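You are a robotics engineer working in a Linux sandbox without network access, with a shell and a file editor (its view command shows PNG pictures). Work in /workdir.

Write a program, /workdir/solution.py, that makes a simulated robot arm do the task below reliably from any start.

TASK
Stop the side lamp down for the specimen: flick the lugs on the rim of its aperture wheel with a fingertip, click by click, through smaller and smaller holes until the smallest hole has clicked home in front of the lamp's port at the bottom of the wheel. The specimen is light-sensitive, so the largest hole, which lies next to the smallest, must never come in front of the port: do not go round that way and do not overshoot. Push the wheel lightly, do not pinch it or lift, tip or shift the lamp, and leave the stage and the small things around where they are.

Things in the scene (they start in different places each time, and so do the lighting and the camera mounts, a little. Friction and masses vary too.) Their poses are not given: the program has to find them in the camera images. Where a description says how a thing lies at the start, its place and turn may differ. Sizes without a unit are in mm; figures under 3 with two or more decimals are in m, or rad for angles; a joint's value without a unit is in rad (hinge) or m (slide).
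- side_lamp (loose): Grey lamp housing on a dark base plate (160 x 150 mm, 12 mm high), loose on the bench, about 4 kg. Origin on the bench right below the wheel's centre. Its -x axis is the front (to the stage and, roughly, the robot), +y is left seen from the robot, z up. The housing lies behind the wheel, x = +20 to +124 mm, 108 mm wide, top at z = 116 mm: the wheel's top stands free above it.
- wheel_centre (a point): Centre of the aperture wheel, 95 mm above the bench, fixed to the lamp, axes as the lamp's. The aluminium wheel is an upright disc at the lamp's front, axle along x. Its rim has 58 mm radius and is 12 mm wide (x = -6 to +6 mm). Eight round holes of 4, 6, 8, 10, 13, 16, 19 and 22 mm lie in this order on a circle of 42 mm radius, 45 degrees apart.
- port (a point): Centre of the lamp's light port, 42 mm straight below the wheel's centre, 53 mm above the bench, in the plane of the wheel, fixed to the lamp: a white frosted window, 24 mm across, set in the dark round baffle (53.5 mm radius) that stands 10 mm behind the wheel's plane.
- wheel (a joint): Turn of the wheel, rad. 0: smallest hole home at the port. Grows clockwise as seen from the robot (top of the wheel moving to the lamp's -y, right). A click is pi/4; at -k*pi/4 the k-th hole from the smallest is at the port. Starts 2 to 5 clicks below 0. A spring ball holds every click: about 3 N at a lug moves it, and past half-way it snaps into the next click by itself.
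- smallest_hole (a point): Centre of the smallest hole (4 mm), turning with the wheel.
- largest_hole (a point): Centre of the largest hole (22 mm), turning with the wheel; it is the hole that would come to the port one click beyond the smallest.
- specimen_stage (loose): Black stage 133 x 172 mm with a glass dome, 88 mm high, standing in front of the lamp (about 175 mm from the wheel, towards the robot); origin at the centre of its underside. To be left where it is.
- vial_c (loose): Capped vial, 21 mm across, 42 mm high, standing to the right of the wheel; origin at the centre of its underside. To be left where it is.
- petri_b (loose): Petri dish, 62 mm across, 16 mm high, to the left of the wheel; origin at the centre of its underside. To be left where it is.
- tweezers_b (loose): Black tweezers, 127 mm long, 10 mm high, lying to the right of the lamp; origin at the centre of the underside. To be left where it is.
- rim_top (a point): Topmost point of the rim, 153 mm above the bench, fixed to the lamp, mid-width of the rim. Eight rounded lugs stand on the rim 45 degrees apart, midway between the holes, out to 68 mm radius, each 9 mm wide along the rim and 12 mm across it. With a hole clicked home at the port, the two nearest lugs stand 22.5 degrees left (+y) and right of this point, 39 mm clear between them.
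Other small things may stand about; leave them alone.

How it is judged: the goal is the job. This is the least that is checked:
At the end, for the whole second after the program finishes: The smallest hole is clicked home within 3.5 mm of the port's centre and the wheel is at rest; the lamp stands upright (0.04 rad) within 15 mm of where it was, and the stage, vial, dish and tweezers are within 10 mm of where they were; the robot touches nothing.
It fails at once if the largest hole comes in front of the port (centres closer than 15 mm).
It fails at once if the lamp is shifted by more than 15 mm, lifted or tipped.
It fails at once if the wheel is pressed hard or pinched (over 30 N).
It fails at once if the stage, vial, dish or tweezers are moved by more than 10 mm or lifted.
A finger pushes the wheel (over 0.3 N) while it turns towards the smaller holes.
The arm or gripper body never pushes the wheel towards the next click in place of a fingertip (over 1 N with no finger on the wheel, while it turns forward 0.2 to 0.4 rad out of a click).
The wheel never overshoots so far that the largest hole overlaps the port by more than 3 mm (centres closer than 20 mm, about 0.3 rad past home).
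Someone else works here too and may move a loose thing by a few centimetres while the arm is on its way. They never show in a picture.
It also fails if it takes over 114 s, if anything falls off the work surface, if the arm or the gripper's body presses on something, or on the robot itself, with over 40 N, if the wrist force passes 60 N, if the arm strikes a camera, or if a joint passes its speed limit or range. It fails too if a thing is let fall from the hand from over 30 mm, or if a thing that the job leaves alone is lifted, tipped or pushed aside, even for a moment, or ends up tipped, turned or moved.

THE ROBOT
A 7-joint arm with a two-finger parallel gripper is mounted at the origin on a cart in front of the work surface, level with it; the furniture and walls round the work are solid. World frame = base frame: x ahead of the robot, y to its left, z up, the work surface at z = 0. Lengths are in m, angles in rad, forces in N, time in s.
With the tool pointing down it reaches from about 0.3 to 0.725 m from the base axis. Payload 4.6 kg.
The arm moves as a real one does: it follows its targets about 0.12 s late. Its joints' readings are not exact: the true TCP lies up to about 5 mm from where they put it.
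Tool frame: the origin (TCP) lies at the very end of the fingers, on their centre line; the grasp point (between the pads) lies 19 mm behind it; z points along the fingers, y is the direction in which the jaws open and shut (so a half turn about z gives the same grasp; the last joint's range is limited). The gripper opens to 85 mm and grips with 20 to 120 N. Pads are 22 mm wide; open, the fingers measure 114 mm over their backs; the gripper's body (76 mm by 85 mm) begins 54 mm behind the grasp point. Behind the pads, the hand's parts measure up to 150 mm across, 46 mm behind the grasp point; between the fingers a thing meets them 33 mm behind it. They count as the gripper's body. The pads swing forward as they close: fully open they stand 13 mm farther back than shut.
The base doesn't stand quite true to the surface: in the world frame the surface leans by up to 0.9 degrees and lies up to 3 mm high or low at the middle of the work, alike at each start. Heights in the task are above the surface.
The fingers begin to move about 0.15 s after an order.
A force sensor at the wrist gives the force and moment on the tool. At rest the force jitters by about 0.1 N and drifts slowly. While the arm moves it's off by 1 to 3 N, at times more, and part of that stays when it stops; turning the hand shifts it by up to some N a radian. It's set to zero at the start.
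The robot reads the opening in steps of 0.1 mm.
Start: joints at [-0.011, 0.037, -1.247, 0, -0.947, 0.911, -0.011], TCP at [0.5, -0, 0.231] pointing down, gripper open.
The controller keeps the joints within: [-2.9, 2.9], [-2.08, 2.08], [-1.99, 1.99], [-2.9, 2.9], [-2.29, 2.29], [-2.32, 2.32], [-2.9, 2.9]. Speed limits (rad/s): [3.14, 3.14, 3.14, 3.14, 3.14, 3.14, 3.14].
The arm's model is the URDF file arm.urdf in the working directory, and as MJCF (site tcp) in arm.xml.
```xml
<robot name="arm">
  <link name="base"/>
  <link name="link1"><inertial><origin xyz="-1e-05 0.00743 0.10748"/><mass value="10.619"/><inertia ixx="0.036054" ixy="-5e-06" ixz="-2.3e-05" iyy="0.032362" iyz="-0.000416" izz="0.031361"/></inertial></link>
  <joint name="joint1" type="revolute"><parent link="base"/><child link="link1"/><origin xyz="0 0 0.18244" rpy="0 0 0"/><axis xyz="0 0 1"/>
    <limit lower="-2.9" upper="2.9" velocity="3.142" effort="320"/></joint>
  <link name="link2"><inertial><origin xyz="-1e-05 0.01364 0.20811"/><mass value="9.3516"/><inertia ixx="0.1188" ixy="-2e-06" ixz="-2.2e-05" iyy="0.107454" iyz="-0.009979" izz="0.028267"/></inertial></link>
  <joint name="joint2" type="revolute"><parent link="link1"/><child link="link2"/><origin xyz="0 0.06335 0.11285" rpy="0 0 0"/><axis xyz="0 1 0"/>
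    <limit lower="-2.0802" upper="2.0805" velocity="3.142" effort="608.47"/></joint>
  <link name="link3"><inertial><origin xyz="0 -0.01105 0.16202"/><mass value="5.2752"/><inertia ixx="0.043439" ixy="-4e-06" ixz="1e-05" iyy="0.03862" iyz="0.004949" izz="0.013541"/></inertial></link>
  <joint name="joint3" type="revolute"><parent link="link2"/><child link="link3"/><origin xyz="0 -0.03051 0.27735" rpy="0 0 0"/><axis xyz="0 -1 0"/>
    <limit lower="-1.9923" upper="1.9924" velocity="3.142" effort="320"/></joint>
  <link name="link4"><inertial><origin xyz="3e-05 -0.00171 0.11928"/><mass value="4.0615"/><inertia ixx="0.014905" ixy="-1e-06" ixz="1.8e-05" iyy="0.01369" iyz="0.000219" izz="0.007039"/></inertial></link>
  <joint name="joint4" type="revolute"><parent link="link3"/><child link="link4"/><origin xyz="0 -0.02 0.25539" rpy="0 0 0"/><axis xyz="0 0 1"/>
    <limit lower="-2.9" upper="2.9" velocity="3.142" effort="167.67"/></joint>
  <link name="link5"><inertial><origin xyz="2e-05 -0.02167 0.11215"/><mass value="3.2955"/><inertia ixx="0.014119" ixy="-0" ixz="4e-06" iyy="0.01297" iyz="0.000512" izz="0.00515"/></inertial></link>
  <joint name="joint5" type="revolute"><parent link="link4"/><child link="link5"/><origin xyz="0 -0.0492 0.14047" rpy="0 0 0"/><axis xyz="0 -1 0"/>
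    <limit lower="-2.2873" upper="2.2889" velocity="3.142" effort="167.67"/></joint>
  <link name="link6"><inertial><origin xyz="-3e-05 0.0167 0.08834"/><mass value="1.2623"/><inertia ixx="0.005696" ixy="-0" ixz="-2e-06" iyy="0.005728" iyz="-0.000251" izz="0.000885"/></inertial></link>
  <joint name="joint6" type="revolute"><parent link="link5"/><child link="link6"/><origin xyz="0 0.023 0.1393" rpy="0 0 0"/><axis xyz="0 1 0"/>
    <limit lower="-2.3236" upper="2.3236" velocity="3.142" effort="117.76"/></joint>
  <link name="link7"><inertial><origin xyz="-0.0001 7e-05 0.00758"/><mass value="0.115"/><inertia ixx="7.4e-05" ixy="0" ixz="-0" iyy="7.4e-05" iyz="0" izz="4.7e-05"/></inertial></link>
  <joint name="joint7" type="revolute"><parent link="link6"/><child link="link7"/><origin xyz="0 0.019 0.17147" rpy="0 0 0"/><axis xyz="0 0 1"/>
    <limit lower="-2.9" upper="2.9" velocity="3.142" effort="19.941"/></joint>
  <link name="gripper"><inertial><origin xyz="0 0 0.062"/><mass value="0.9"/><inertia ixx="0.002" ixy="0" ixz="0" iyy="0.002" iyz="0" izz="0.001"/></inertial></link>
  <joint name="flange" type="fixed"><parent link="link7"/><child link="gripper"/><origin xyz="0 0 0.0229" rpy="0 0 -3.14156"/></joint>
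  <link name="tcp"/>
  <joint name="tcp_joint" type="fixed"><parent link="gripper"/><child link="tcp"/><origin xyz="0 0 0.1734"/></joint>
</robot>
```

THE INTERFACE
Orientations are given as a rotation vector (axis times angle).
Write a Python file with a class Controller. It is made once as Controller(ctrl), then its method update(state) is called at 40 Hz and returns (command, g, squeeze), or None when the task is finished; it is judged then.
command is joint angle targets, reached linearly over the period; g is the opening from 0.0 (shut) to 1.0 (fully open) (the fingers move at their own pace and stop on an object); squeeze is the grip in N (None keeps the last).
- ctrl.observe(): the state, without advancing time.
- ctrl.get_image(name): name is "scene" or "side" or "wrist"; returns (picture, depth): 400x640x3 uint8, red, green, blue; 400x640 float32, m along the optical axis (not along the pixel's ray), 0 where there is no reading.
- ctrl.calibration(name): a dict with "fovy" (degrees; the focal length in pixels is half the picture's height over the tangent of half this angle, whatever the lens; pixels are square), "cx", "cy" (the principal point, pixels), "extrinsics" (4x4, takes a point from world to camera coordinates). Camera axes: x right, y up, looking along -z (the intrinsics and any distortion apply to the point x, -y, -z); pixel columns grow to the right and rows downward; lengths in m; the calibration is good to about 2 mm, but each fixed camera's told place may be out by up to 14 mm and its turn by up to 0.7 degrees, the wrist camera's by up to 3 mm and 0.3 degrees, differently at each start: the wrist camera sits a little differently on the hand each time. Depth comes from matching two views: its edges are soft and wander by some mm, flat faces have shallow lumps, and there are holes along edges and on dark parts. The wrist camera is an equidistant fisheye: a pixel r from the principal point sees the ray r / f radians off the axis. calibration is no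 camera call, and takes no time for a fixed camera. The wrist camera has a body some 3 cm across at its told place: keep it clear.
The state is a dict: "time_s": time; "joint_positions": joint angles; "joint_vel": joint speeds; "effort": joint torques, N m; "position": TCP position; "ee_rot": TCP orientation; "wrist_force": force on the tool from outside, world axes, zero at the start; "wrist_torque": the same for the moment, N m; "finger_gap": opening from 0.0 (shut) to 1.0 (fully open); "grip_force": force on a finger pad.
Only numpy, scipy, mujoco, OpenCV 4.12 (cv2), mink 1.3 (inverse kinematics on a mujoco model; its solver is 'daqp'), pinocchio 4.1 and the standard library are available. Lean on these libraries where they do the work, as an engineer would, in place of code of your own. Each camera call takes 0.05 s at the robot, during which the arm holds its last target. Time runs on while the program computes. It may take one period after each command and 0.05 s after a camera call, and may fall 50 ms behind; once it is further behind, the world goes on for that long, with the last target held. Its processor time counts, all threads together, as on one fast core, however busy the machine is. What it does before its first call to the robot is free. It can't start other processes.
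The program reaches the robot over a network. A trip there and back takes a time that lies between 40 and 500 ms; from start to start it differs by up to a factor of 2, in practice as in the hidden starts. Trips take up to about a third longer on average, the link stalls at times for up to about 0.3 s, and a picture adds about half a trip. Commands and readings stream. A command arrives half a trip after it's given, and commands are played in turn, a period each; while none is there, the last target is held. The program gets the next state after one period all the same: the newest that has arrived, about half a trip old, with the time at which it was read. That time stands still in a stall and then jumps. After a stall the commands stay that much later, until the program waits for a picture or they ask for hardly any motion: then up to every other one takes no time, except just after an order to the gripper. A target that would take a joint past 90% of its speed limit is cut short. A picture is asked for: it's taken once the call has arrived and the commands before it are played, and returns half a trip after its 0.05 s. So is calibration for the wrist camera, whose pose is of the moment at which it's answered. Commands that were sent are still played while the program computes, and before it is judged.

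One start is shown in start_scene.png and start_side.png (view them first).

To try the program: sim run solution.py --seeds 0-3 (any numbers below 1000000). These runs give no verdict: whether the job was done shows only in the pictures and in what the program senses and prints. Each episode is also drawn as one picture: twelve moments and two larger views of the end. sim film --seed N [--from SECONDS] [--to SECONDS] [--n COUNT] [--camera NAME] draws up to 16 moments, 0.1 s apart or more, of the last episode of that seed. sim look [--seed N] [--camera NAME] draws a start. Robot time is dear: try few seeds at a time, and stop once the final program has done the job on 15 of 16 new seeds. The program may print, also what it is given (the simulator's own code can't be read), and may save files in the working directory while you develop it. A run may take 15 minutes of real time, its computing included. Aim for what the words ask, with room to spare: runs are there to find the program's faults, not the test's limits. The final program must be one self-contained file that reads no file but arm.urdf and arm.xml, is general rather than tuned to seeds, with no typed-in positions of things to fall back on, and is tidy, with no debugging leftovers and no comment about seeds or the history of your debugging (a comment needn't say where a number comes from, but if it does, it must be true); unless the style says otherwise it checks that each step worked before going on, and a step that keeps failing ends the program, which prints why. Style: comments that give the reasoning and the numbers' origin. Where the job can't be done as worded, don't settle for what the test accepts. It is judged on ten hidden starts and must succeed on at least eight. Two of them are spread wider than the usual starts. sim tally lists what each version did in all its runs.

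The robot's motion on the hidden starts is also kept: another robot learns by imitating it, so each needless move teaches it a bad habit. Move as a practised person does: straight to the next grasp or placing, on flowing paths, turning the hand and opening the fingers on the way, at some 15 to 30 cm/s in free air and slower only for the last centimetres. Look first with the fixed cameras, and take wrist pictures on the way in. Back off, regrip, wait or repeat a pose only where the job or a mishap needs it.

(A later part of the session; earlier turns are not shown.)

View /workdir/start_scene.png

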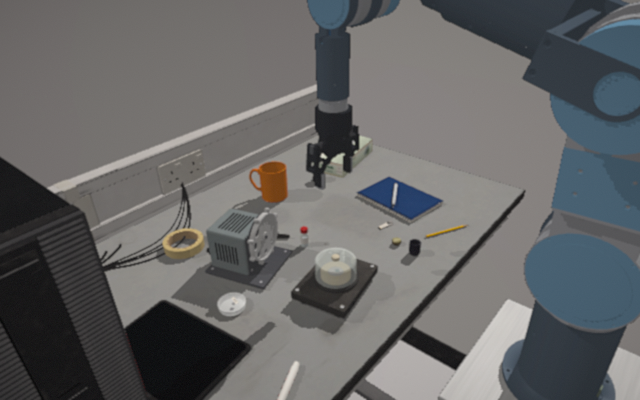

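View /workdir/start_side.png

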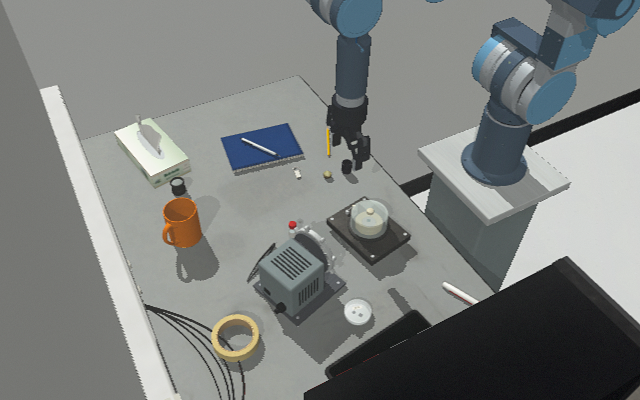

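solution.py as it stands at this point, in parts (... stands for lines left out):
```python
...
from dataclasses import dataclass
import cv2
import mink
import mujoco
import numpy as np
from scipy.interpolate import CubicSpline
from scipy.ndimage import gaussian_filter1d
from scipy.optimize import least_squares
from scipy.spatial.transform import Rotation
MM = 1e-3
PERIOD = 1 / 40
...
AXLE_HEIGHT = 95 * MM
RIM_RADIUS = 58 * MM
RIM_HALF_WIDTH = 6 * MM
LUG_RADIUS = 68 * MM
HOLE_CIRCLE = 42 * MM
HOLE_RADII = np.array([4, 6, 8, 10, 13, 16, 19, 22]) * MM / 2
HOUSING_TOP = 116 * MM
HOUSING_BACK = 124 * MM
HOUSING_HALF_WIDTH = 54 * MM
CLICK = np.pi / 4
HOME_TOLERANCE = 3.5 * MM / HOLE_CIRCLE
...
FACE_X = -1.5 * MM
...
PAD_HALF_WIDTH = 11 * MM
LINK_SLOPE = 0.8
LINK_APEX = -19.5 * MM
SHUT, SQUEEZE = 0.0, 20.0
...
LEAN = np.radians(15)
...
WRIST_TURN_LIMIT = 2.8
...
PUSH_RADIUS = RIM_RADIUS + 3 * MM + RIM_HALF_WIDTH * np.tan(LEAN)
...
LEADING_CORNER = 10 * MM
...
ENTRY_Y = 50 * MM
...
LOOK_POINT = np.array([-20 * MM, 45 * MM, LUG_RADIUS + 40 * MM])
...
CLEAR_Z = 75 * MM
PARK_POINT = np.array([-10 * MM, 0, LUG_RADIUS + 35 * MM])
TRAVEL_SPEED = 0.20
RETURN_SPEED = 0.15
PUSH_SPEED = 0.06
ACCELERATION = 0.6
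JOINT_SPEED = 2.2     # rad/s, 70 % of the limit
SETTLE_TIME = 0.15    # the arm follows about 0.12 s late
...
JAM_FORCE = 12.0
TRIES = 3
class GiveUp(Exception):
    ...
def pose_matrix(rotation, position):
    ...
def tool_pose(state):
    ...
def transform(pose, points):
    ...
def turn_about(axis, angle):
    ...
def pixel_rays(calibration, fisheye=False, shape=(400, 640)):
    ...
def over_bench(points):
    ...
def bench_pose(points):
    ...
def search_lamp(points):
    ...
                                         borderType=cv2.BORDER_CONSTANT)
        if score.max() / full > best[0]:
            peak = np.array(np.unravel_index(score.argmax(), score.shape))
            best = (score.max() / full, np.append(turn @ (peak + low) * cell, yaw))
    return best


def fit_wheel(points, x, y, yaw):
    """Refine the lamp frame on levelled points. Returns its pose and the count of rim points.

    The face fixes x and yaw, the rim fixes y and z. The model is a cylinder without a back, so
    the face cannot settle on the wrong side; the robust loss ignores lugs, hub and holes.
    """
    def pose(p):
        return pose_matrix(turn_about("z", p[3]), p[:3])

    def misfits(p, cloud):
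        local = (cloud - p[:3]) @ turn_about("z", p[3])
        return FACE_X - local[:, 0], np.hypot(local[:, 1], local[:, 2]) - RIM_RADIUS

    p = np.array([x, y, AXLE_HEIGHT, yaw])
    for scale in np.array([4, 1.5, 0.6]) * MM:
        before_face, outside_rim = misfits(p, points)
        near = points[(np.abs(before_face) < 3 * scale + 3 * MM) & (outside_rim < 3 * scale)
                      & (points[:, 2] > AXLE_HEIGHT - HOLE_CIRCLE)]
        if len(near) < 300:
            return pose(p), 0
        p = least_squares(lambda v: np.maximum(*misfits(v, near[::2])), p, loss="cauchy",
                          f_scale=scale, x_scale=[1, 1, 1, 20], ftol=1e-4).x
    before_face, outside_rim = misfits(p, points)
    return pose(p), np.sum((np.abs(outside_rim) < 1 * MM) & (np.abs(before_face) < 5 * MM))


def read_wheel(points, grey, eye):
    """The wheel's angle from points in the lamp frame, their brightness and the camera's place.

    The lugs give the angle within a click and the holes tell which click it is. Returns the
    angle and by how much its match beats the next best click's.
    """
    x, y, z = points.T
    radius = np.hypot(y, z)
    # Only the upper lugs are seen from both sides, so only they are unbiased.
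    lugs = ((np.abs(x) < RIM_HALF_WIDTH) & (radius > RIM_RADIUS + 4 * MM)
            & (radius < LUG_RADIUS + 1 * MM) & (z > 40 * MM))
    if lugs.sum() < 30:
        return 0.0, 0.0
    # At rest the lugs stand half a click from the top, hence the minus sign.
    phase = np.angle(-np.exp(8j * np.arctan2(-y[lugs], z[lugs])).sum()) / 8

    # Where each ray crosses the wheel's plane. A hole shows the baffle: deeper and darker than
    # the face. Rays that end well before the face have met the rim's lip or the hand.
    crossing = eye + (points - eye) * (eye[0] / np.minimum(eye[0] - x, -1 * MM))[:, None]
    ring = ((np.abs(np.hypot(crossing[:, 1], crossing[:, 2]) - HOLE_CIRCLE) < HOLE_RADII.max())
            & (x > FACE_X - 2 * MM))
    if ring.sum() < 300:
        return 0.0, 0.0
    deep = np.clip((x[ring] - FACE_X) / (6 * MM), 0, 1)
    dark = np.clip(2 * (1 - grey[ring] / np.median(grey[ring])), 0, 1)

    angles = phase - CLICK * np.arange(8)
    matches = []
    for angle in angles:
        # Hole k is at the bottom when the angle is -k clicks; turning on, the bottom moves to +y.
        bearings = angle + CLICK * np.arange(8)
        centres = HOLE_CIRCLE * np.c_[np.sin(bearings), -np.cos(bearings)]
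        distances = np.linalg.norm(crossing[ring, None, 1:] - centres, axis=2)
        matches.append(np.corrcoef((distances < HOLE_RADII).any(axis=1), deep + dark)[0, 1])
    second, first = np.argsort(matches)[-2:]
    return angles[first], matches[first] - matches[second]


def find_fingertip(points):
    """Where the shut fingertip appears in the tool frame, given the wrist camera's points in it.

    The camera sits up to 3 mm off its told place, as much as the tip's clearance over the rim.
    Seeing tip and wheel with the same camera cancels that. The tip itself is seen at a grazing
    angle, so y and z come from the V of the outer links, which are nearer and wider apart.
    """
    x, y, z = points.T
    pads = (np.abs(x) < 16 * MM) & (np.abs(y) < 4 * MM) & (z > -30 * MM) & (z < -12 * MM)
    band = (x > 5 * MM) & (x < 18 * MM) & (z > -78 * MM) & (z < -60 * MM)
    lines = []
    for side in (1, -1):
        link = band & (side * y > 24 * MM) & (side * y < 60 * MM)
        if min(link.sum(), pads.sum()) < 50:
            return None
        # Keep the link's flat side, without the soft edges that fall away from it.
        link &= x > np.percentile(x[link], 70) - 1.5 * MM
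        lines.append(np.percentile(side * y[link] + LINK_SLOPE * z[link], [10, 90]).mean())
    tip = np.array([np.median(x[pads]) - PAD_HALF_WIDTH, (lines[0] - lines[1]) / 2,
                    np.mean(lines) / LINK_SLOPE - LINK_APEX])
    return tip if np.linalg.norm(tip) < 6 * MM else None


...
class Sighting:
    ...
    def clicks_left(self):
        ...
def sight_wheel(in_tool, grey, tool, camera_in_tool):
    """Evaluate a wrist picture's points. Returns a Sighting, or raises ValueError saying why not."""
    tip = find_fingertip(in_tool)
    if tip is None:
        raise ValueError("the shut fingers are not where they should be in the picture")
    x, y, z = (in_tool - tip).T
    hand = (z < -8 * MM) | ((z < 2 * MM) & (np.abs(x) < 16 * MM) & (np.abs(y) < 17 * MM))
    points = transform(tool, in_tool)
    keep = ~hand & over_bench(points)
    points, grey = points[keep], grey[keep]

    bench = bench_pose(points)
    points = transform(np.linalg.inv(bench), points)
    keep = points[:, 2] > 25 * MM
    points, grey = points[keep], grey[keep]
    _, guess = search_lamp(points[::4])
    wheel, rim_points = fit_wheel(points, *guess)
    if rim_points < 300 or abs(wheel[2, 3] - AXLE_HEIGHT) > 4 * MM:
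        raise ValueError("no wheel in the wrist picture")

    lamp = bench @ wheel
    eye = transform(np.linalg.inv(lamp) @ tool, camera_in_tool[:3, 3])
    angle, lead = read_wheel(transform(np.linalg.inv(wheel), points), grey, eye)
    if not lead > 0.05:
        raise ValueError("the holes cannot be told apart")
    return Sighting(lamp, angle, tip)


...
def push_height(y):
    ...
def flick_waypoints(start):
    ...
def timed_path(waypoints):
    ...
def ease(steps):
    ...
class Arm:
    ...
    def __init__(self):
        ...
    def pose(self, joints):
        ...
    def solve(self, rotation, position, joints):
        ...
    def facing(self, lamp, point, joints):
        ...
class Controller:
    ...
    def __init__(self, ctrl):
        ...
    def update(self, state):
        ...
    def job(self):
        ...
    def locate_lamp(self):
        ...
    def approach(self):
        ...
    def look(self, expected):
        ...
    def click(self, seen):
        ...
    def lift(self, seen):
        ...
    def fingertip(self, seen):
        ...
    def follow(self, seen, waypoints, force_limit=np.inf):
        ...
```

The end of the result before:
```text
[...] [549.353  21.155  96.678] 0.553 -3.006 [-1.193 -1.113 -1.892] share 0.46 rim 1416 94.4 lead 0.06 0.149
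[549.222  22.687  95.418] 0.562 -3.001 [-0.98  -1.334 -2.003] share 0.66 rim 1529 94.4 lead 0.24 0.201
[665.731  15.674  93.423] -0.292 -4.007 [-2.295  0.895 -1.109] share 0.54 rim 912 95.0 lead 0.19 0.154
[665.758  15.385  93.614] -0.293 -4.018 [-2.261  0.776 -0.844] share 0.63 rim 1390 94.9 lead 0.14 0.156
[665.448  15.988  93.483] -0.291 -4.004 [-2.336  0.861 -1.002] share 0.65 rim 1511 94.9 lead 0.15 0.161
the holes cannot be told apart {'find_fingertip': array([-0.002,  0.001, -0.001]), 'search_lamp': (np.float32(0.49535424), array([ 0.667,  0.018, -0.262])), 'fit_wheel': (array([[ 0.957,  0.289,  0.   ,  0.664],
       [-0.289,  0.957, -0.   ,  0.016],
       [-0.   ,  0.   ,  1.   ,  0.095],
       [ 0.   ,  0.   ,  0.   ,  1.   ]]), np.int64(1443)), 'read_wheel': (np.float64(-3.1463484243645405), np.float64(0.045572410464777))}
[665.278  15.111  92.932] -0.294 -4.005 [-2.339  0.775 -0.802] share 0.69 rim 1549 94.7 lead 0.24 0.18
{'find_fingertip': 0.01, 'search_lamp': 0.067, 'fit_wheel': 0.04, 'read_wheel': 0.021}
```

```bash
cd /workdir; mkdir -p logs; cat > devtail.py <<'E'

# ---- development logging only
import pickle as _p, time as _t
_Base=Controller; _sight=sight_wheel; _LOG={'steps':[],'pics':[],'seen':[],'coarse':[]}
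_rw=read_wheel
def read_wheel(*a):
    r=_rw(*a); _LOG['lead']=r[1]; return r
def sight_wheel(*a):
    s=_sight(*a); _LOG['seen'].append((len(_LOG['steps']),s.lamp,s.angle,s.tip))
    print('  seen',np.round(s.lamp[:3,3]*1000,1),round(np.arctan2(s.lamp[1,0],s.lamp[0,0]),3),'clicks',round(s.angle/CLICK,3),'tip',np.round(s.tip*1000,1),'lead',round(_LOG['lead'],2)); return s
class _Spy:
    def __init__(s,c): s.c=c
    def observe(s): return s.c.observe()
    def calibration(s,n):
        r=s.c.calibration(n); _LOG[n+'_cal']=r; return r
    def get_image(s,n):
        r=s.c.get_image(n); _LOG['pics'].append((n,r,s.c.observe())); return r
class Controller(_Base):
    def __init__(s,c): super().__init__(_Spy(c)); _LOG['cit']=s.camera_in_tool
    def locate_lamp(s):
        r=super().locate_lamp(); _LOG['coarse'].append(r); print('  coarse',np.round(r[:3,3]*1000,1),round(np.arctan2(r[1,0],r[0,0]),3)); return r
    def update(s,st):
        r=super().update(st); _LOG['steps'].append((st,s.target.copy()))
        if r is None:
            fn='logs/%s_%d.pkl'%(TAG,_t.time()*1000%1e8); _p.dump(_LOG,open(fn,'wb')); print(' ',fn)
        return r
E
cat > mk.sh <<'E'
#!/bin/bash
(cat solution.py; echo "TAG='$1'"; cat devtail.py; [ -n "$2" ] && cat $2) > dev.py
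E
chmod +x mk.sh; ./mk.sh a; sim run dev.py --seeds 0-2
```

```text
seed 0: ran (20.77 s, 0.56 s of it while the program computed)
  peaks (forces smoothed over 0.04 s; joint_speed as a share of its limit): {'wrist_N': 3.43, 'joint_speed': 0.7}
  printed:
      coarse [632.2 -30.   95. ] -0.044
      seen [639.  -33.3  94.3] 0.031 clicks -5.016 tip [-2.2  1.8 -2. ] lead 0.19
    The wheel stands 5 clicks before the smallest hole.
      seen [639.3 -32.9  95. ] 0.027 clicks -3.995 tip [-2.   1.7 -2. ] lead 0.15
      seen [639.2 -32.9  95. ] 0.026 clicks -3.0 tip [-2.   1.7 -2. ] lead 0.17
      seen [639.2 -32.7  95. ] 0.025 clicks -1.994 tip [-2.1  1.7 -2. ] lead 0.13
      seen [639.3 -32.6  94.9] 0.026 clicks -0.995 tip [-2.3  1.6 -2. ] lead 0.1
      seen [638.4 -33.1  94.9] 0.026 clicks -0.013 tip [-2.2  1.7 -2.1] lead 0.15
    Done: the smallest hole is home (-0.010 rad).
      logs/a_17675249.pkl
seed 1: ran (21.71 s, 0.88 s of it while the program computed)
  peaks (forces smoothed over 0.04 s; joint_speed as a share of its limit): {'wrist_N': 2.69, 'joint_speed': 0.69}
  printed:
      coarse [553.5  24.4  95. ] 0.611
      seen [548.9  21.9  95.5] 0.555 clicks -3.015 tip [-1.  -1.3 -2.4] lead 0.21
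    The wheel stands 3 clicks before the smallest hole.
    Looking again: no wheel in the wrist picture.
    Looking again: no wheel in the wrist picture.
    Looking again: no wheel in the wrist picture.
      seen [549.   21.9  96.1] 0.558 clicks -2.004 tip [-1.  -1.3 -2.1] lead 0.16
    Looking again: no wheel in the wrist picture.
    Looking again: no wheel in the wrist picture.
    Looking again: no wheel in the wrist picture.
      seen [549.1  22.   96.1] 0.556 clicks -1.007 tip [-1.  -1.2 -2.2] lead 0.15
      seen [549.1  21.9  96.1] 0.557 clicks -0.005 tip [-1.  -1.3 -2.2] lead 0.15
    Done: the smallest hole is home (-0.004 rad).
      logs/a_17685084.pkl
seed 2: ran (23.05 s, 1.16 s of it while the program computed)
  peaks (forces smoothed over 0.04 s; joint_speed as a share of its limit): {'wrist_N': 2.62, 'joint_speed': 0.7}
  printed:
      coarse [677.8  28.   95. ] -0.262
      seen [666.4  15.3  93.7] -0.29 clicks -4.021 tip [-2.2  0.8 -1.2] lead 0.2
    The wheel stands 4 clicks before the smallest hole.
    Looking again: no wheel in the wrist picture.
    Looking again: no wheel in the wrist picture.
    Looking again: no wheel in the wrist picture.
      seen [665.3  15.7  93.3] -0.292 clicks -3.005 tip [-2.3  0.9 -0.8] lead 0.17
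    Looking again: no wheel in the wrist picture.
    Looking again: no wheel in the wrist picture.
    Looking again: no wheel in the wrist picture.
      seen [665.3  15.9  93.4] -0.293 clicks -1.997 tip [-2.3  0.7 -0.9] lead 0.17
    Looking again: no wheel in the wrist picture.
    Looking again: no wheel in the wrist picture.
    Looking again: no wheel in the wrist picture.
      seen [665.3  16.   93.4] -0.291 clicks -0.998 tip [-2.4  0.8 -1.1] lead 0.14
      seen [665.3  15.8  93.4] -0.294 clicks -0.001 tip [-2.2  0.9 -1. ] lead 0.16
    Done: the smallest hole is home (-0.001 rad).
      logs/a_17687706.pkl
seed 0 drawn, picture: /workdir/pics/film_12_0.png
seed 1 drawn, picture: /workdir/pics/film_12_1.png
seed 2 drawn, picture: /workdir/pics/film_12_2.png
3 run
```

```bash
cd /workdir; cat > off2.py <<'E'
import solution as S, pickle, numpy as np, time, cv2, sys, glob
from solution import *
np.set_printoptions(precision=3,suppress=True,linewidth=170)
def spy(n):
    f=getattr(S,n)
    def g(*a):
        t=time.process_time(); r=f(*a); out[n]=r; arg[n]=a; tm[n]=round(time.process_time()-t,3); return r
    setattr(S,n,g)
out={};tm={};arg={}
for n in('search_lamp','fit_wheel','read_wheel','find_fingertip'): spy(n)
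ims=[]
for f in sorted(glob.glob(sys.argv[1])):
    L=pickle.load(open(f,'rb')); cit=L['cit']; rays=pixel_rays(L['wrist_cal'],True); print(f)
    for n,(im,z),st in L['pics']:
        if n!='wrist': continue
        t=time.process_time(); v=z>0
        try: s=sight_wheel(transform(cit,rays[v]*z[v,None]),cv2.cvtColor(im,cv2.COLOR_RGB2GRAY)[v].astype(float),tool_pose(st),cit)
        except ValueError as e: print(e,out['search_lamp'],out['fit_wheel'][0][:3,3],out['fit_wheel'][1]); ims.append(im[...,::-1]); continue
        print(s.lamp[:3,3]*1000,round(np.arctan2(s.lamp[1,0],s.lamp[0,0]),3),round(s.angle/CLICK,3),s.tip*1000,'search',round(out['search_lamp'][0],2),out['search_lamp'][1],'rim',out['fit_wheel'][1],round(out['fit_wheel'][0][2,3]*1000,1),'lead',round(out['read_wheel'][1],2),round(time.process_time()-t,3))
print(tm)
if ims: cv2.imwrite('pics/a.png',np.hstack([cv2.resize(i[60:330,150:450],None,fx=2,fy=2) for i in ims[::3][:3]]))
E
OMP_NUM_THREADS=1 python3 off2.py 'logs/a_*'
cat > track.py <<'E'
import pickle,sys,glob,cv2,numpy as np
from solution import *
arm=Arm(); rows=[]
for f in sorted(glob.glob(sys.argv[1]))[:4]:
    L=pickle.load(open(f,'rb')); i0,lamp,_,tip=L['seen'][0]; lamp=L['seen'][1][1]; Li=np.linalg.inv(lamp)
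    cmd=np.array([transform(Li@arm.pose(q),tip) for st,q in L['steps']])*1000
    act=np.array([transform(Li@tool_pose(st),tip) for st,q in L['steps']])*1000
    F=np.array([st['wrist_force'] for st,q in L['steps']])@lamp[:3,:3]; T=np.array([st['time_s'] for st,q in L['steps']])
    s=8; im=np.full((560,720,3),255,'u1'); P=lambda y,z:(int((65-y)*s),int((112-z)*s))
    cv2.circle(im,P(0,0),58*s,(0,0,0),1)
    for a in(-22.5,22.5,67.5): cv2.circle(im,P(63.5*np.sin(np.radians(a)),63.5*np.cos(np.radians(a))),int(4.5*s),(0,0,0),1)
    for p in cmd[i0:]: cv2.circle(im,P(p[1],p[2]),2,(255,0,0),-1)
    for p in act[i0:]: cv2.circle(im,P(p[1],p[2]),2,(0,0,255),-1)
    g=np.full((560,1200,3),255,'u1'); n=min(len(T),i0+240)
    for k in range(-6,7): cv2.line(g,(0,400-k*25),(1200,400-k*25),(220,)*3)
    for i in range(i0+1,n):
        x=(i-i0)*5
        for j,c in enumerate(((255,0,0),(0,160,0),(0,0,255))): cv2.line(g,(x-5,int(400-25*(F[i-1,j]-F[i0,j]))),(x,int(400-25*(F[i,j]-F[i0,j]))),c)
        cv2.circle(g,(x,int(230-4*act[i,1])),1,(0,0,0),-1); cv2.circle(g,(x,int(230-4*cmd[i,1])),1,(255,0,255),-1)
    rows.append(np.hstack([im,g]))
cv2.imwrite('pics/b.png',np.vstack(rows))
E
python3 track.py 'logs/a_*'
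```

View /workdir/pics/a.png

View /workdir/pics/b.png

```text
logs/a_17675249.pkl
[638.958 -33.322  94.302] 0.031 -5.016 [-2.182  1.766 -2.003] search 0.43 [ 0.64 -0.03  0.  ] rim 1055 95.3 lead 0.19 0.207
[639.288 -32.914  94.964] 0.027 -3.995 [-1.955  1.727 -2.03 ] search 0.46 [ 0.64 -0.03  0.  ] rim 1353 95.2 lead 0.15 0.217
[639.22  -32.938  95.011] 0.026 -3.0 [-2.041  1.729 -2.015] search 0.49 [ 0.64 -0.03  0.  ] rim 1350 95.3 lead 0.17 0.206
[639.234 -32.681  94.976] 0.025 -1.994 [-2.141  1.692 -1.955] search 0.5 [ 0.64 -0.03  0.  ] rim 1348 95.2 lead 0.13 0.199
[639.29  -32.634  94.924] 0.026 -0.995 [-2.328  1.572 -1.951] search 0.48 [ 0.64 -0.03  0.  ] rim 1372 95.2 lead 0.1 0.175
[638.423 -33.063  94.863] 0.026 -0.013 [-2.208  1.722 -2.093] search 0.65 [ 0.64 -0.03  0.  ] rim 1341 95.3 lead 0.15 0.166
logs/a_17685084.pkl
[548.88   21.934  95.462] 0.555 -3.015 [-1.009 -1.261 -2.433] search 0.53 [0.544 0.028 0.436] rim 1112 94.7 lead 0.21 0.171
no wheel in the wrist picture (np.float32(0.39082462), array([0.548, 0.022, 0.524])) [0.548 0.021 0.104] 722
no wheel in the wrist picture (np.float32(0.39372823), array([0.546, 0.023, 0.436])) [0.548 0.021 0.104] 699
no wheel in the wrist picture (np.float32(0.3931475), array([0.545, 0.026, 0.524])) [0.548 0.021 0.104] 684
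[549.046  21.937  96.092] 0.558 -2.004 [-0.979 -1.262 -2.098] search 0.55 [0.55  0.025 0.611] rim 1334 94.4 lead 0.16 0.247
no wheel in the wrist picture (np.float32(0.40243903), array([0.545, 0.026, 0.524])) [0.548 0.021 0.104] 684
no wheel in the wrist picture (np.float32(0.39372823), array([0.55 , 0.025, 0.611])) [0.547 0.022 0.104] 676
no wheel in the wrist picture (np.float32(0.4070848), array([0.553, 0.021, 0.611])) [0.547 0.022 0.104] 699
[549.083  22.02   96.12 ] 0.556 -1.007 [-1.014 -1.205 -2.173] search 0.54 [0.55  0.025 0.611] rim 1286 94.5 lead 0.15 0.204
[549.076  21.857  96.096] 0.557 -0.005 [-0.976 -1.276 -2.154] search 0.54 [0.55  0.025 0.611] rim 1315 94.5 lead 0.15 0.175
logs/a_17687706.pkl
[666.385  15.261  93.724] -0.29 -4.021 [-2.159  0.763 -1.199] search 0.59 [ 0.665  0.013 -0.349] rim 1101 94.9 lead 0.2 0.209
no wheel in the wrist picture (np.float32(0.4250871), array([ 0.666,  0.018, -0.349])) [0.664 0.015 0.105] 746
no wheel in the wrist picture (np.float32(0.41173056), array([ 0.666,  0.013, -0.262])) [0.664 0.015 0.105] 731
no wheel in the wrist picture (np.float32(0.41173056), array([ 0.666,  0.013, -0.262])) [0.664 0.015 0.104] 705
[665.28   15.686  93.333] -0.292 -3.005 [-2.312  0.893 -0.82 ] search 0.56 [ 0.666  0.013 -0.262] rim 1310 94.7 lead 0.17 0.176
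no wheel in the wrist picture (np.float32(0.4303136), array([ 0.667,  0.018, -0.262])) [0.664 0.016 0.104] 689
no wheel in the wrist picture (np.float32(0.40301976), array([ 0.666,  0.013, -0.262])) [0.664 0.016 0.105] 671
no wheel in the wrist picture (np.float32(0.43089432), array([ 0.666,  0.013, -0.262])) [0.664 0.016 0.104] 651
[665.284  15.927  93.423] -0.293 -1.997 [-2.269  0.703 -0.893] search 0.58 [ 0.666  0.013 -0.262] rim 1295 94.9 lead 0.17 0.17
no wheel in the wrist picture (np.float32(0.4216028), array([ 0.666,  0.013, -0.262])) [0.664 0.016 0.104] 683
no wheel in the wrist picture (np.float32(0.41811848), array([ 0.666,  0.013, -0.262])) [0.664 0.016 0.104] 684
no wheel in the wrist picture (np.float32(0.41289198), array([ 0.667,  0.018, -0.262])) [0.664 0.016 0.104] 703
[665.336  15.96   93.387] -0.291 -0.998 [-2.355  0.824 -1.101] search 0.56 [ 0.666  0.013 -0.262] rim 1291 94.8 lead 0.14 0.179
[665.259  15.81   93.427] -0.294 -0.001 [-2.232  0.901 -0.992] search 0.55 [ 0.666  0.013 -0.262] rim 1302 94.8 lead 0.16 0.176
{'find_fingertip': 0.011, 'search_lamp': 0.067, 'fit_wheel': 0.036, 'read_wheel': 0.017}
```

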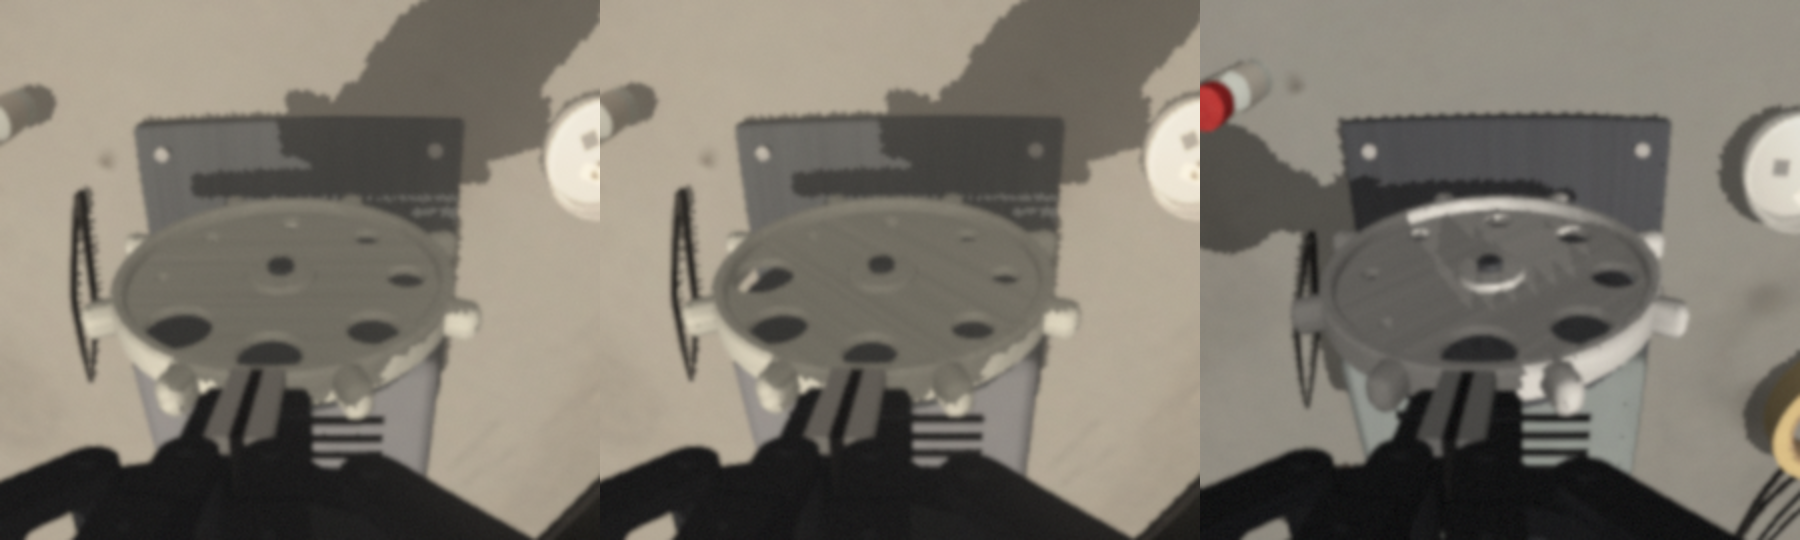

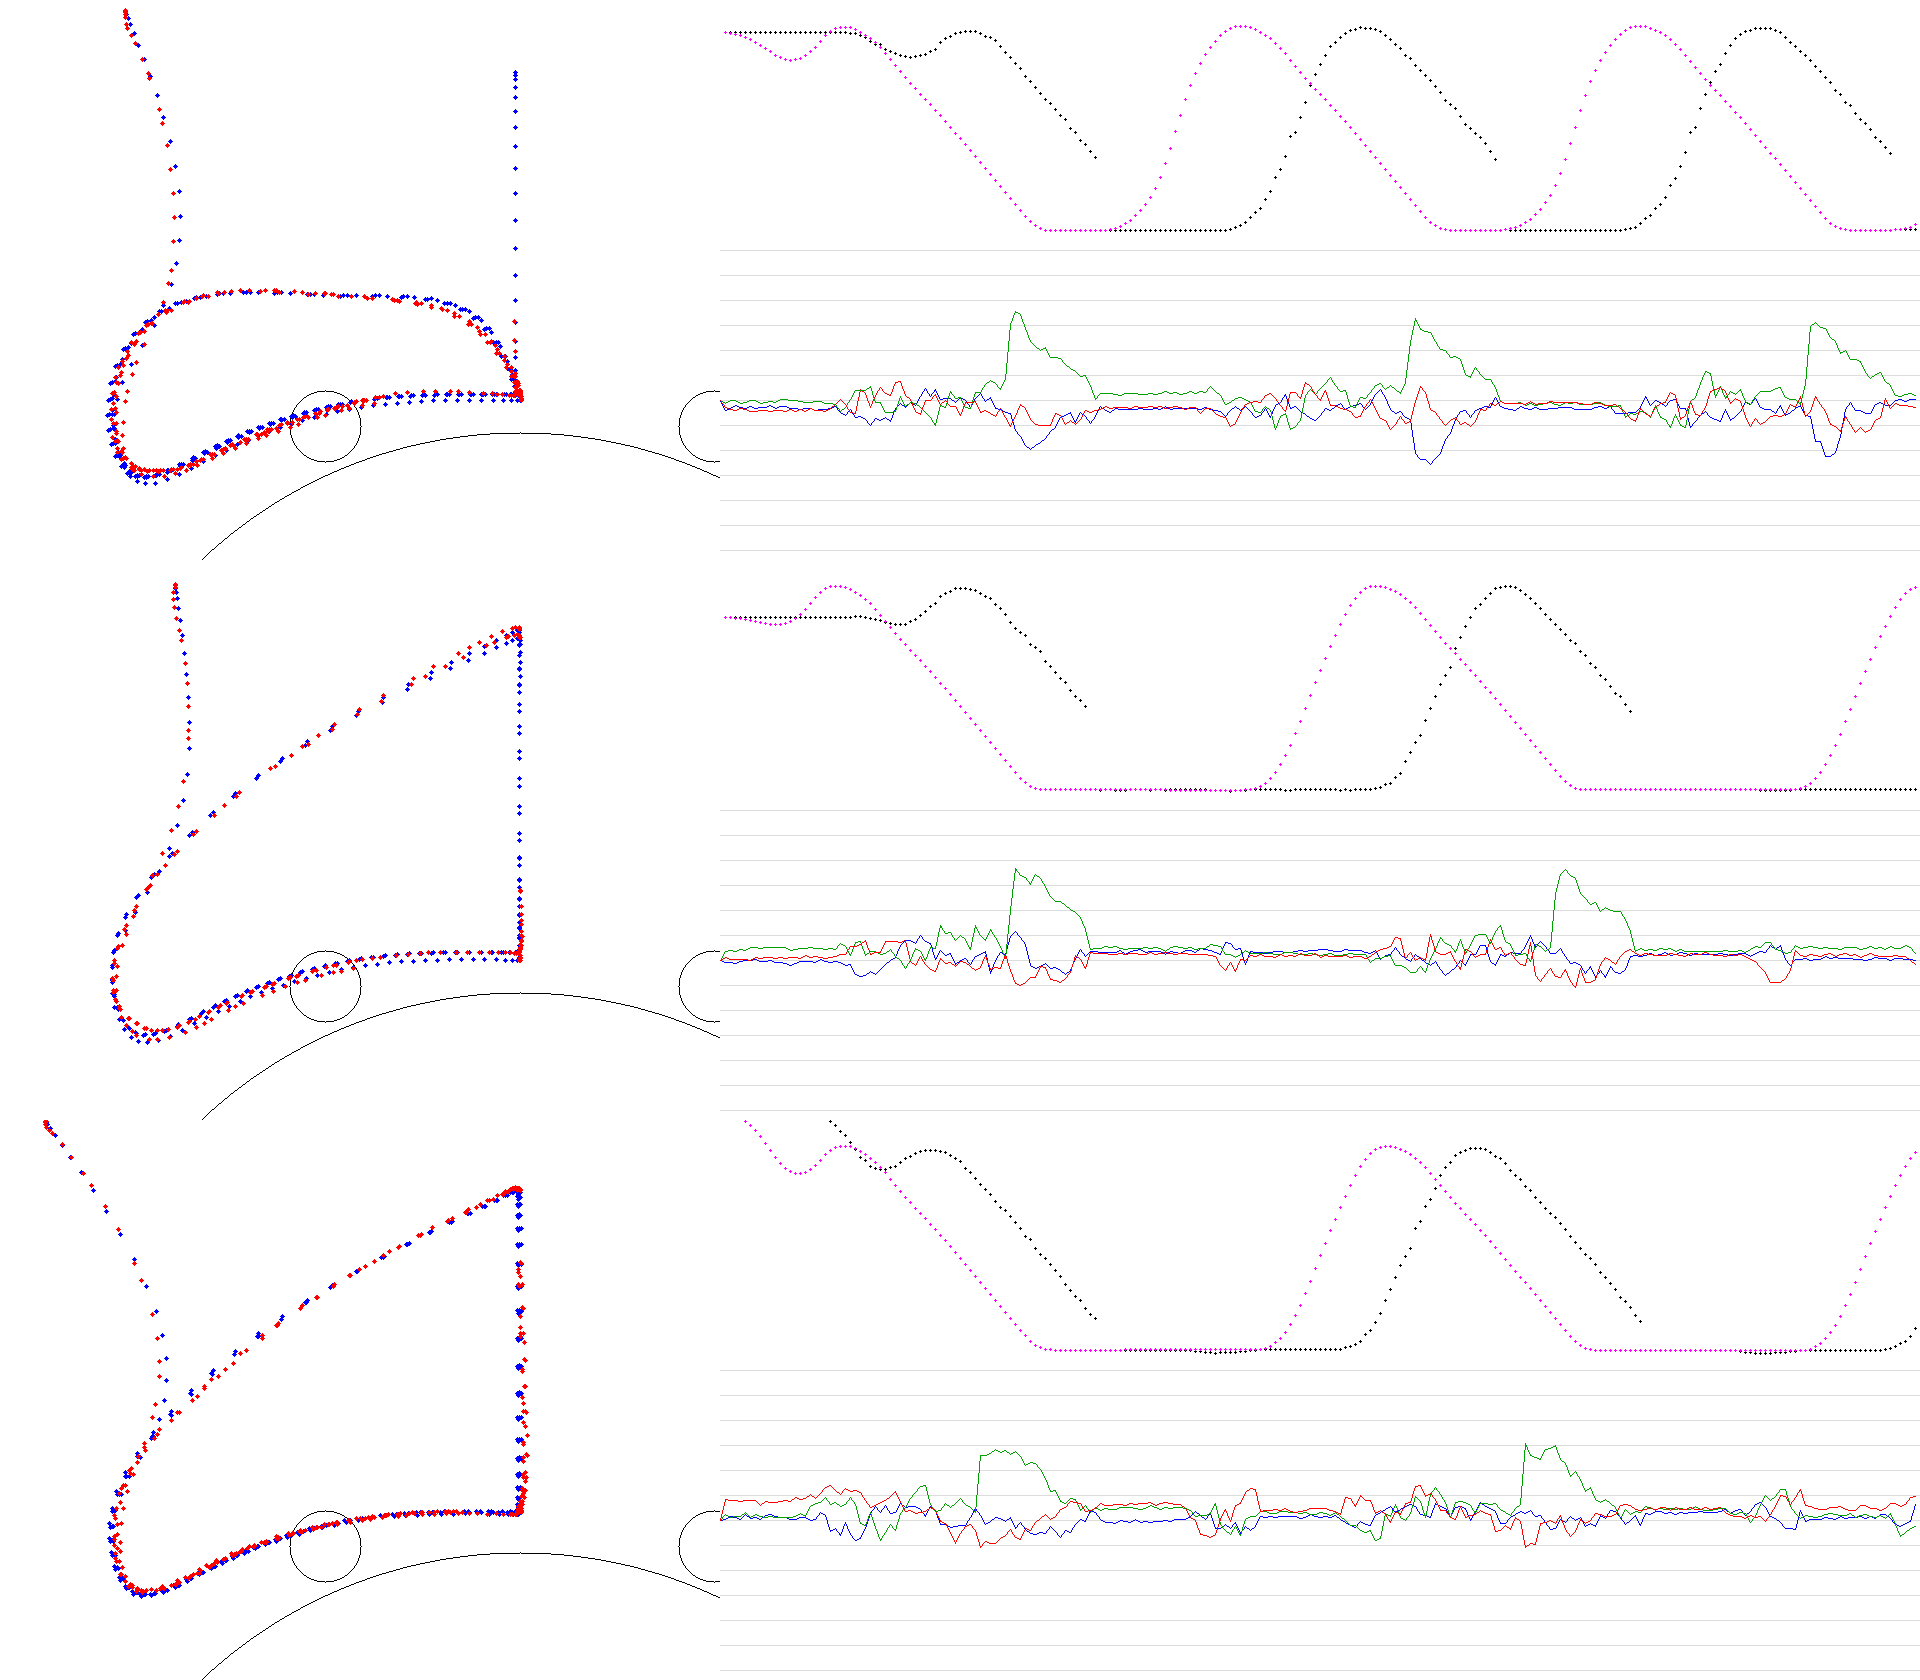

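```bash
cd /workdir; python3 - <<'E'
s=open('solution.py').read()
a=s.index('def fit_wheel'); b=s.index('def find_fingertip')
s=s[:a]+'''def fit_wheel(points, x, y, yaw):
    """Refine the lamp frame on levelled points. Returns its pose and the count of rim points.

    The face fixes x and yaw, the rim fixes y and z. The model is a cylinder without a back, so
    the face cannot settle on the wrong side; the robust loss ignores lugs, hub and holes.
    """
    def misfits(p, cloud):
        local = (cloud - p[[0, 1, 3]]) @ turn_about("z", p[2])
        return FACE_X - local[:, 0], np.hypot(local[:, 1], local[:, 2]) - RIM_RADIUS

    p = np.array([x, y, yaw, AXLE_HEIGHT])
    # The height is freed only in the last, narrow pass: in a wide one the lugs would pull it up.
    for scale, free in ((3 * MM, 3), (1.2 * MM, 3), (0.5 * MM, 4)):
        before_face, outside_rim = misfits(p, points)
        near = points[(np.abs(before_face) < 3 * scale + 3 * MM) & (outside_rim < 3 * scale)
                      & (points[:, 2] > AXLE_HEIGHT - HOLE_CIRCLE)][::2]
        if len(near) < MIN_POINTS:
            return np.eye(4), 0
        p[:free] = least_squares(lambda v: np.maximum(*misfits(np.r_[v, p[free:]], near)), p[:free],
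                                 loss="cauchy", f_scale=scale, x_scale="jac", ftol=1e-4).x
    before_face, outside_rim = misfits(p, points)
    on_rim = (np.abs(outside_rim) < 1 * MM) & (np.abs(before_face) < 5 * MM)
    return pose_matrix(turn_about("z", p[2]), p[[0, 1, 3]]), on_rim.sum()


def read_wheel(points, grey, eye):
    """The wheel's angle from points in the lamp frame, their brightness and the camera's place.

    The lugs give the angle within a click and the holes tell which click it is. Returns the
    angle and how many times worse the next best click fits.
    """
    x, y, z = points.T
    radius = np.hypot(y, z)
    # Only the upper lugs are seen from both sides, so only they are unbiased.
    lugs = ((np.abs(x) < RIM_HALF_WIDTH) & (radius > RIM_RADIUS + 4 * MM)
            & (radius < LUG_RADIUS + 1 * MM) & (z > 40 * MM))
    # At rest the lugs stand half a click from the top, hence the minus sign.
    phase = np.angle(-np.exp(8j * np.arctan2(-y[lugs], z[lugs])).sum()) / 8

    # Where each ray crosses the front and the back of the disc, as y + iz. Rays that end well
    # before the face have met the rim's lip and say nothing about the holes.
    slope = (y - eye[1] + 1j * (z - eye[2])) / np.maximum(x - eye[0], 1 * MM)
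    front, back = (eye[1] + 1j * eye[2] + slope * (plane - eye[0]) for plane in (FACE_X, -FACE_X))
    ring = (np.abs(np.abs(front) - HOLE_CIRCLE) < HOLE_RADII.max()) & (x > FACE_X - 2 * MM)
    if lugs.sum() < 30 or ring.sum() < MIN_POINTS:
        return 0.0, 0.0
    # A ray that gets through a hole ends on the baffle, deeper and darker than the face.
    deep = np.clip((x[ring] - FACE_X) / (8 * MM), 0, 1)
    dark = np.clip(2 * (1 - grey[ring] / np.median(grey[ring])), 0, 1)

    angles = phase - CLICK * np.arange(8)
    unexplained = []
    for angle in angles:
        # Hole k is at the bottom when the angle is -k clicks; turning on, the bottom moves to +y.
        centres = -1j * HOLE_CIRCLE * np.exp(1j * (angle + CLICK * np.arange(8)))
        offset = np.maximum(np.abs(front[ring, None] - centres), np.abs(back[ring, None] - centres))
        through = np.clip((HOLE_RADII - offset).max(axis=1) / (3 * MM) + 0.5, 0, 1)  # soft edges
        unexplained.append(1 - np.corrcoef(through, deep + dark)[0, 1])
    best, second = np.argsort(unexplained)[:2]
    return angles[best], unexplained[second] / unexplained[best]


'''+s[b:]
s=s.replace("TRIES = 3\n","TRIES = 3\nMIN_POINTS = 300\n").replace("lead > 0.05","lead > 1.0")
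open('solution.py','w').write(s)
E
export OMP_NUM_THREADS=1; python3 off2.py 'logs/a_*'; python3 off1.py | tail -16
```

```text
logs/a_17675249.pkl
[638.992 -33.216  94.284] 0.03 -5.014 [-2.182  1.766 -2.003] search 0.43 [ 0.64 -0.03  0.  ] rim 1052 95.3 lead 5.5 0.203
[639.297 -32.789  94.932] 0.027 -3.993 [-1.955  1.727 -2.03 ] search 0.46 [ 0.64 -0.03  0.  ] rim 1356 95.2 lead 7.08 0.184
[639.226 -32.662  94.842] 0.026 -2.995 [-2.041  1.729 -2.015] search 0.49 [ 0.64 -0.03  0.  ] rim 1358 95.1 lead 6.44 0.187
[639.249 -32.52   94.866] 0.025 -1.991 [-2.141  1.692 -1.955] search 0.5 [ 0.64 -0.03  0.  ] rim 1363 95.1 lead 7.46 0.176
[639.313 -32.642  94.936] 0.026 -0.995 [-2.328  1.572 -1.951] search 0.48 [ 0.64 -0.03  0.  ] rim 1373 95.2 lead 3.26 0.165
[638.43  -33.026  94.846] 0.025 -0.013 [-2.208  1.722 -2.093] search 0.65 [ 0.64 -0.03  0.  ] rim 1347 95.3 lead 1.46 0.178
logs/a_17685084.pkl
[548.919  21.898  95.454] 0.555 -3.016 [-1.009 -1.261 -2.433] search 0.53 [0.544 0.028 0.436] rim 1113 94.7 lead 4.32 0.158
[549.573  21.925  96.077] 0.555 -2.007 [-0.998 -1.226 -2.214] search 0.39 [0.548 0.022 0.524] rim 1319 94.5 lead 9.63 0.161
[549.551  21.697  96.044] 0.555 -2.01 [-1.12  -1.189 -2.146] search 0.39 [0.546 0.023 0.436] rim 1317 94.6 lead 9.86 0.169
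[549.474  22.026  95.944] 0.556 -2.005 [-0.975 -1.173 -2.089] search 0.39 [0.545 0.026 0.524] rim 1327 94.5 lead 10.01 0.164
[548.999  22.049  96.079] 0.558 -2.002 [-0.979 -1.262 -2.098] search 0.55 [0.55  0.025 0.611] rim 1334 94.4 lead 4.74 0.171
[549.641  21.802  96.051] 0.557 -1.011 [-0.988 -1.271 -2.319] search 0.4 [0.545 0.026 0.524] rim 1375 94.5 lead 5.2 0.179
[549.5    21.839  95.915] 0.557 -1.006 [-1.119 -1.195 -2.114] search 0.39 [0.55  0.025 0.611] rim 1380 94.4 lead 5.48 0.172
[549.5    21.926  96.031] 0.557 -1.004 [-1.054 -1.277 -1.972] search 0.41 [0.553 0.021 0.611] rim 1318 94.5 lead 5.65 0.184
[549.147  21.987  96.193] 0.556 -1.009 [-1.014 -1.205 -2.173] search 0.54 [0.55  0.025 0.611] rim 1269 94.6 lead 3.47 0.162
[549.084  21.889  96.084] 0.557 -0.004 [-0.976 -1.276 -2.154] search 0.54 [0.55  0.025 0.611] rim 1322 94.5 lead 2.15 0.158
logs/a_17687706.pkl
[666.414  15.314  93.723] -0.29 -4.021 [-2.159  0.763 -1.199] search 0.59 [ 0.665  0.013 -0.349] rim 1097 94.9 lead 4.13 0.162
[665.837  16.106  93.42 ] -0.292 -3.004 [-2.285  0.942 -1.089] search 0.43 [ 0.666  0.018 -0.349] rim 1386 94.9 lead 7.92 0.184
[665.78   15.986  93.386] -0.294 -3.007 [-2.344  0.87  -1.166] search 0.41 [ 0.666  0.013 -0.262] rim 1378 94.8 lead 8.42 0.17
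[665.777  15.979  93.463] -0.292 -3.007 [-2.297  0.986 -1.057] search 0.41 [ 0.666  0.013 -0.262] rim 1339 94.9 lead 7.88 0.183
[665.263  15.572  93.327] -0.291 -3.007 [-2.312  0.893 -0.82 ] search 0.56 [ 0.666  0.013 -0.262] rim 1321 94.7 lead 4.48 0.166
[665.762  16.074  93.427] -0.292 -2.007 [-2.397  0.698 -1.041] search 0.43 [ 0.667  0.018 -0.262] rim 1312 94.9 lead 8.67 0.189
[665.779  16.098  93.505] -0.294 -2.006 [-2.292  0.833 -0.961] search 0.4 [ 0.666  0.013 -0.262] rim 1270 94.9 lead 8.84 0.182
[665.829  16.094  93.242] -0.292 -2.006 [-2.289  0.844 -1.005] search 0.43 [ 0.666  0.013 -0.262] rim 1329 94.7 lead 9.15 0.188
[665.331  16.034  93.446] -0.293 -1.995 [-2.269  0.703 -0.893] search 0.58 [ 0.666  0.013 -0.262] rim 1284 94.9 lead 6.1 0.155
[665.758  16.092  93.34 ] -0.292 -1.009 [-2.279  0.727 -1.179] search 0.42 [ 0.666  0.013 -0.262] rim 1320 94.8 lead 6.08 0.168
[665.8    15.974  93.674] -0.294 -1.011 [-2.223  0.699 -0.765] search 0.42 [ 0.666  0.013 -0.262] rim 1274 95.1 lead 6.65 0.167
[665.812  15.951  93.453] -0.292 -1.006 [-2.211  0.792 -0.951] search 0.41 [ 0.667  0.018 -0.262] rim 1280 94.9 lead 7.19 0.194
[665.39   15.999  93.398] -0.292 -0.997 [-2.355  0.824 -1.101] search 0.56 [ 0.666  0.013 -0.262] rim 1289 94.8 lead 5.5 0.17
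[665.287  15.855  93.415] -0.293 -0.0 [-2.232  0.901 -0.992] search 0.55 [ 0.666  0.013 -0.262] rim 1307 94.8 lead 2.52 0.173
{'find_fingertip': 0.012, 'search_lamp': 0.07, 'fit_wheel': 0.034, 'read_wheel': 0.009}
[638.847 -33.705  94.401] 0.024 -5.046 [-2.051  1.63  -2.126] share 0.4 rim 748 95.3 lead 4.42 0.157
[638.96  -33.396  95.006] 0.024 -5.019 [-2.166  1.653 -2.007] share 0.53 rim 1279 95.3 lead 3.75 0.165
[638.644 -32.887  94.749] 0.027 -5.009 [-2.146  1.831 -2.059] share 0.65 rim 1454 95.2 lead 3.99 0.177
[639.03  -33.011  95.365] 0.026 -5.018 [-2.135  1.662 -1.941] share 0.5 rim 1331 95.2 lead 1.55 0.17
[638.261 -33.18   94.059] 0.023 -5.01 [-2.162  1.775 -2.002] share 0.66 rim 1526 95.2 lead 7.3 0.166
[549.335  21.715  95.675] 0.557 -3.021 [-0.917 -1.247 -2.132] share 0.49 rim 895 94.7 lead 5.36 0.169
[549.751  21.432  95.719] 0.557 -3.018 [-1.075 -1.325 -2.03 ] share 0.6 rim 1461 94.4 lead 4.22 0.174
[549.545  21.583  95.943] 0.559 -3.007 [-1.051 -1.24  -2.108] share 0.58 rim 1490 94.4 lead 4.88 0.19
[549.407  21.134  96.651] 0.553 -4.007 [-1.193 -1.113 -1.892] share 0.46 rim 1431 94.4 lead 1.25 0.143
[549.234  22.711  95.439] 0.561 -3.001 [-0.98  -1.334 -2.003] share 0.66 rim 1524 94.4 lead 7.93 0.182
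[665.73   15.635  93.39 ] -0.292 -4.008 [-2.295  0.895 -1.109] share 0.54 rim 915 95.0 lead 5.98 0.178
[665.794  15.429  93.617] -0.293 -4.017 [-2.261  0.776 -0.844] share 0.63 rim 1387 94.9 lead 4.69 0.172
[665.447  15.886  93.499] -0.292 -4.006 [-2.336  0.861 -1.002] share 0.65 rim 1514 94.9 lead 4.91 0.168
[665.773  16.433  93.979] -0.294 -5.006 [-2.254  0.959 -1.177] share 0.5 rim 1452 94.8 lead 1.07 0.162
[665.3    15.15   92.983] -0.295 -4.004 [-2.339  0.775 -0.802] share 0.69 rim 1537 94.8 lead 7.57 0.172
{'find_fingertip': 0.011, 'search_lamp': 0.061, 'fit_wheel': 0.045, 'read_wheel': 0.012}
```

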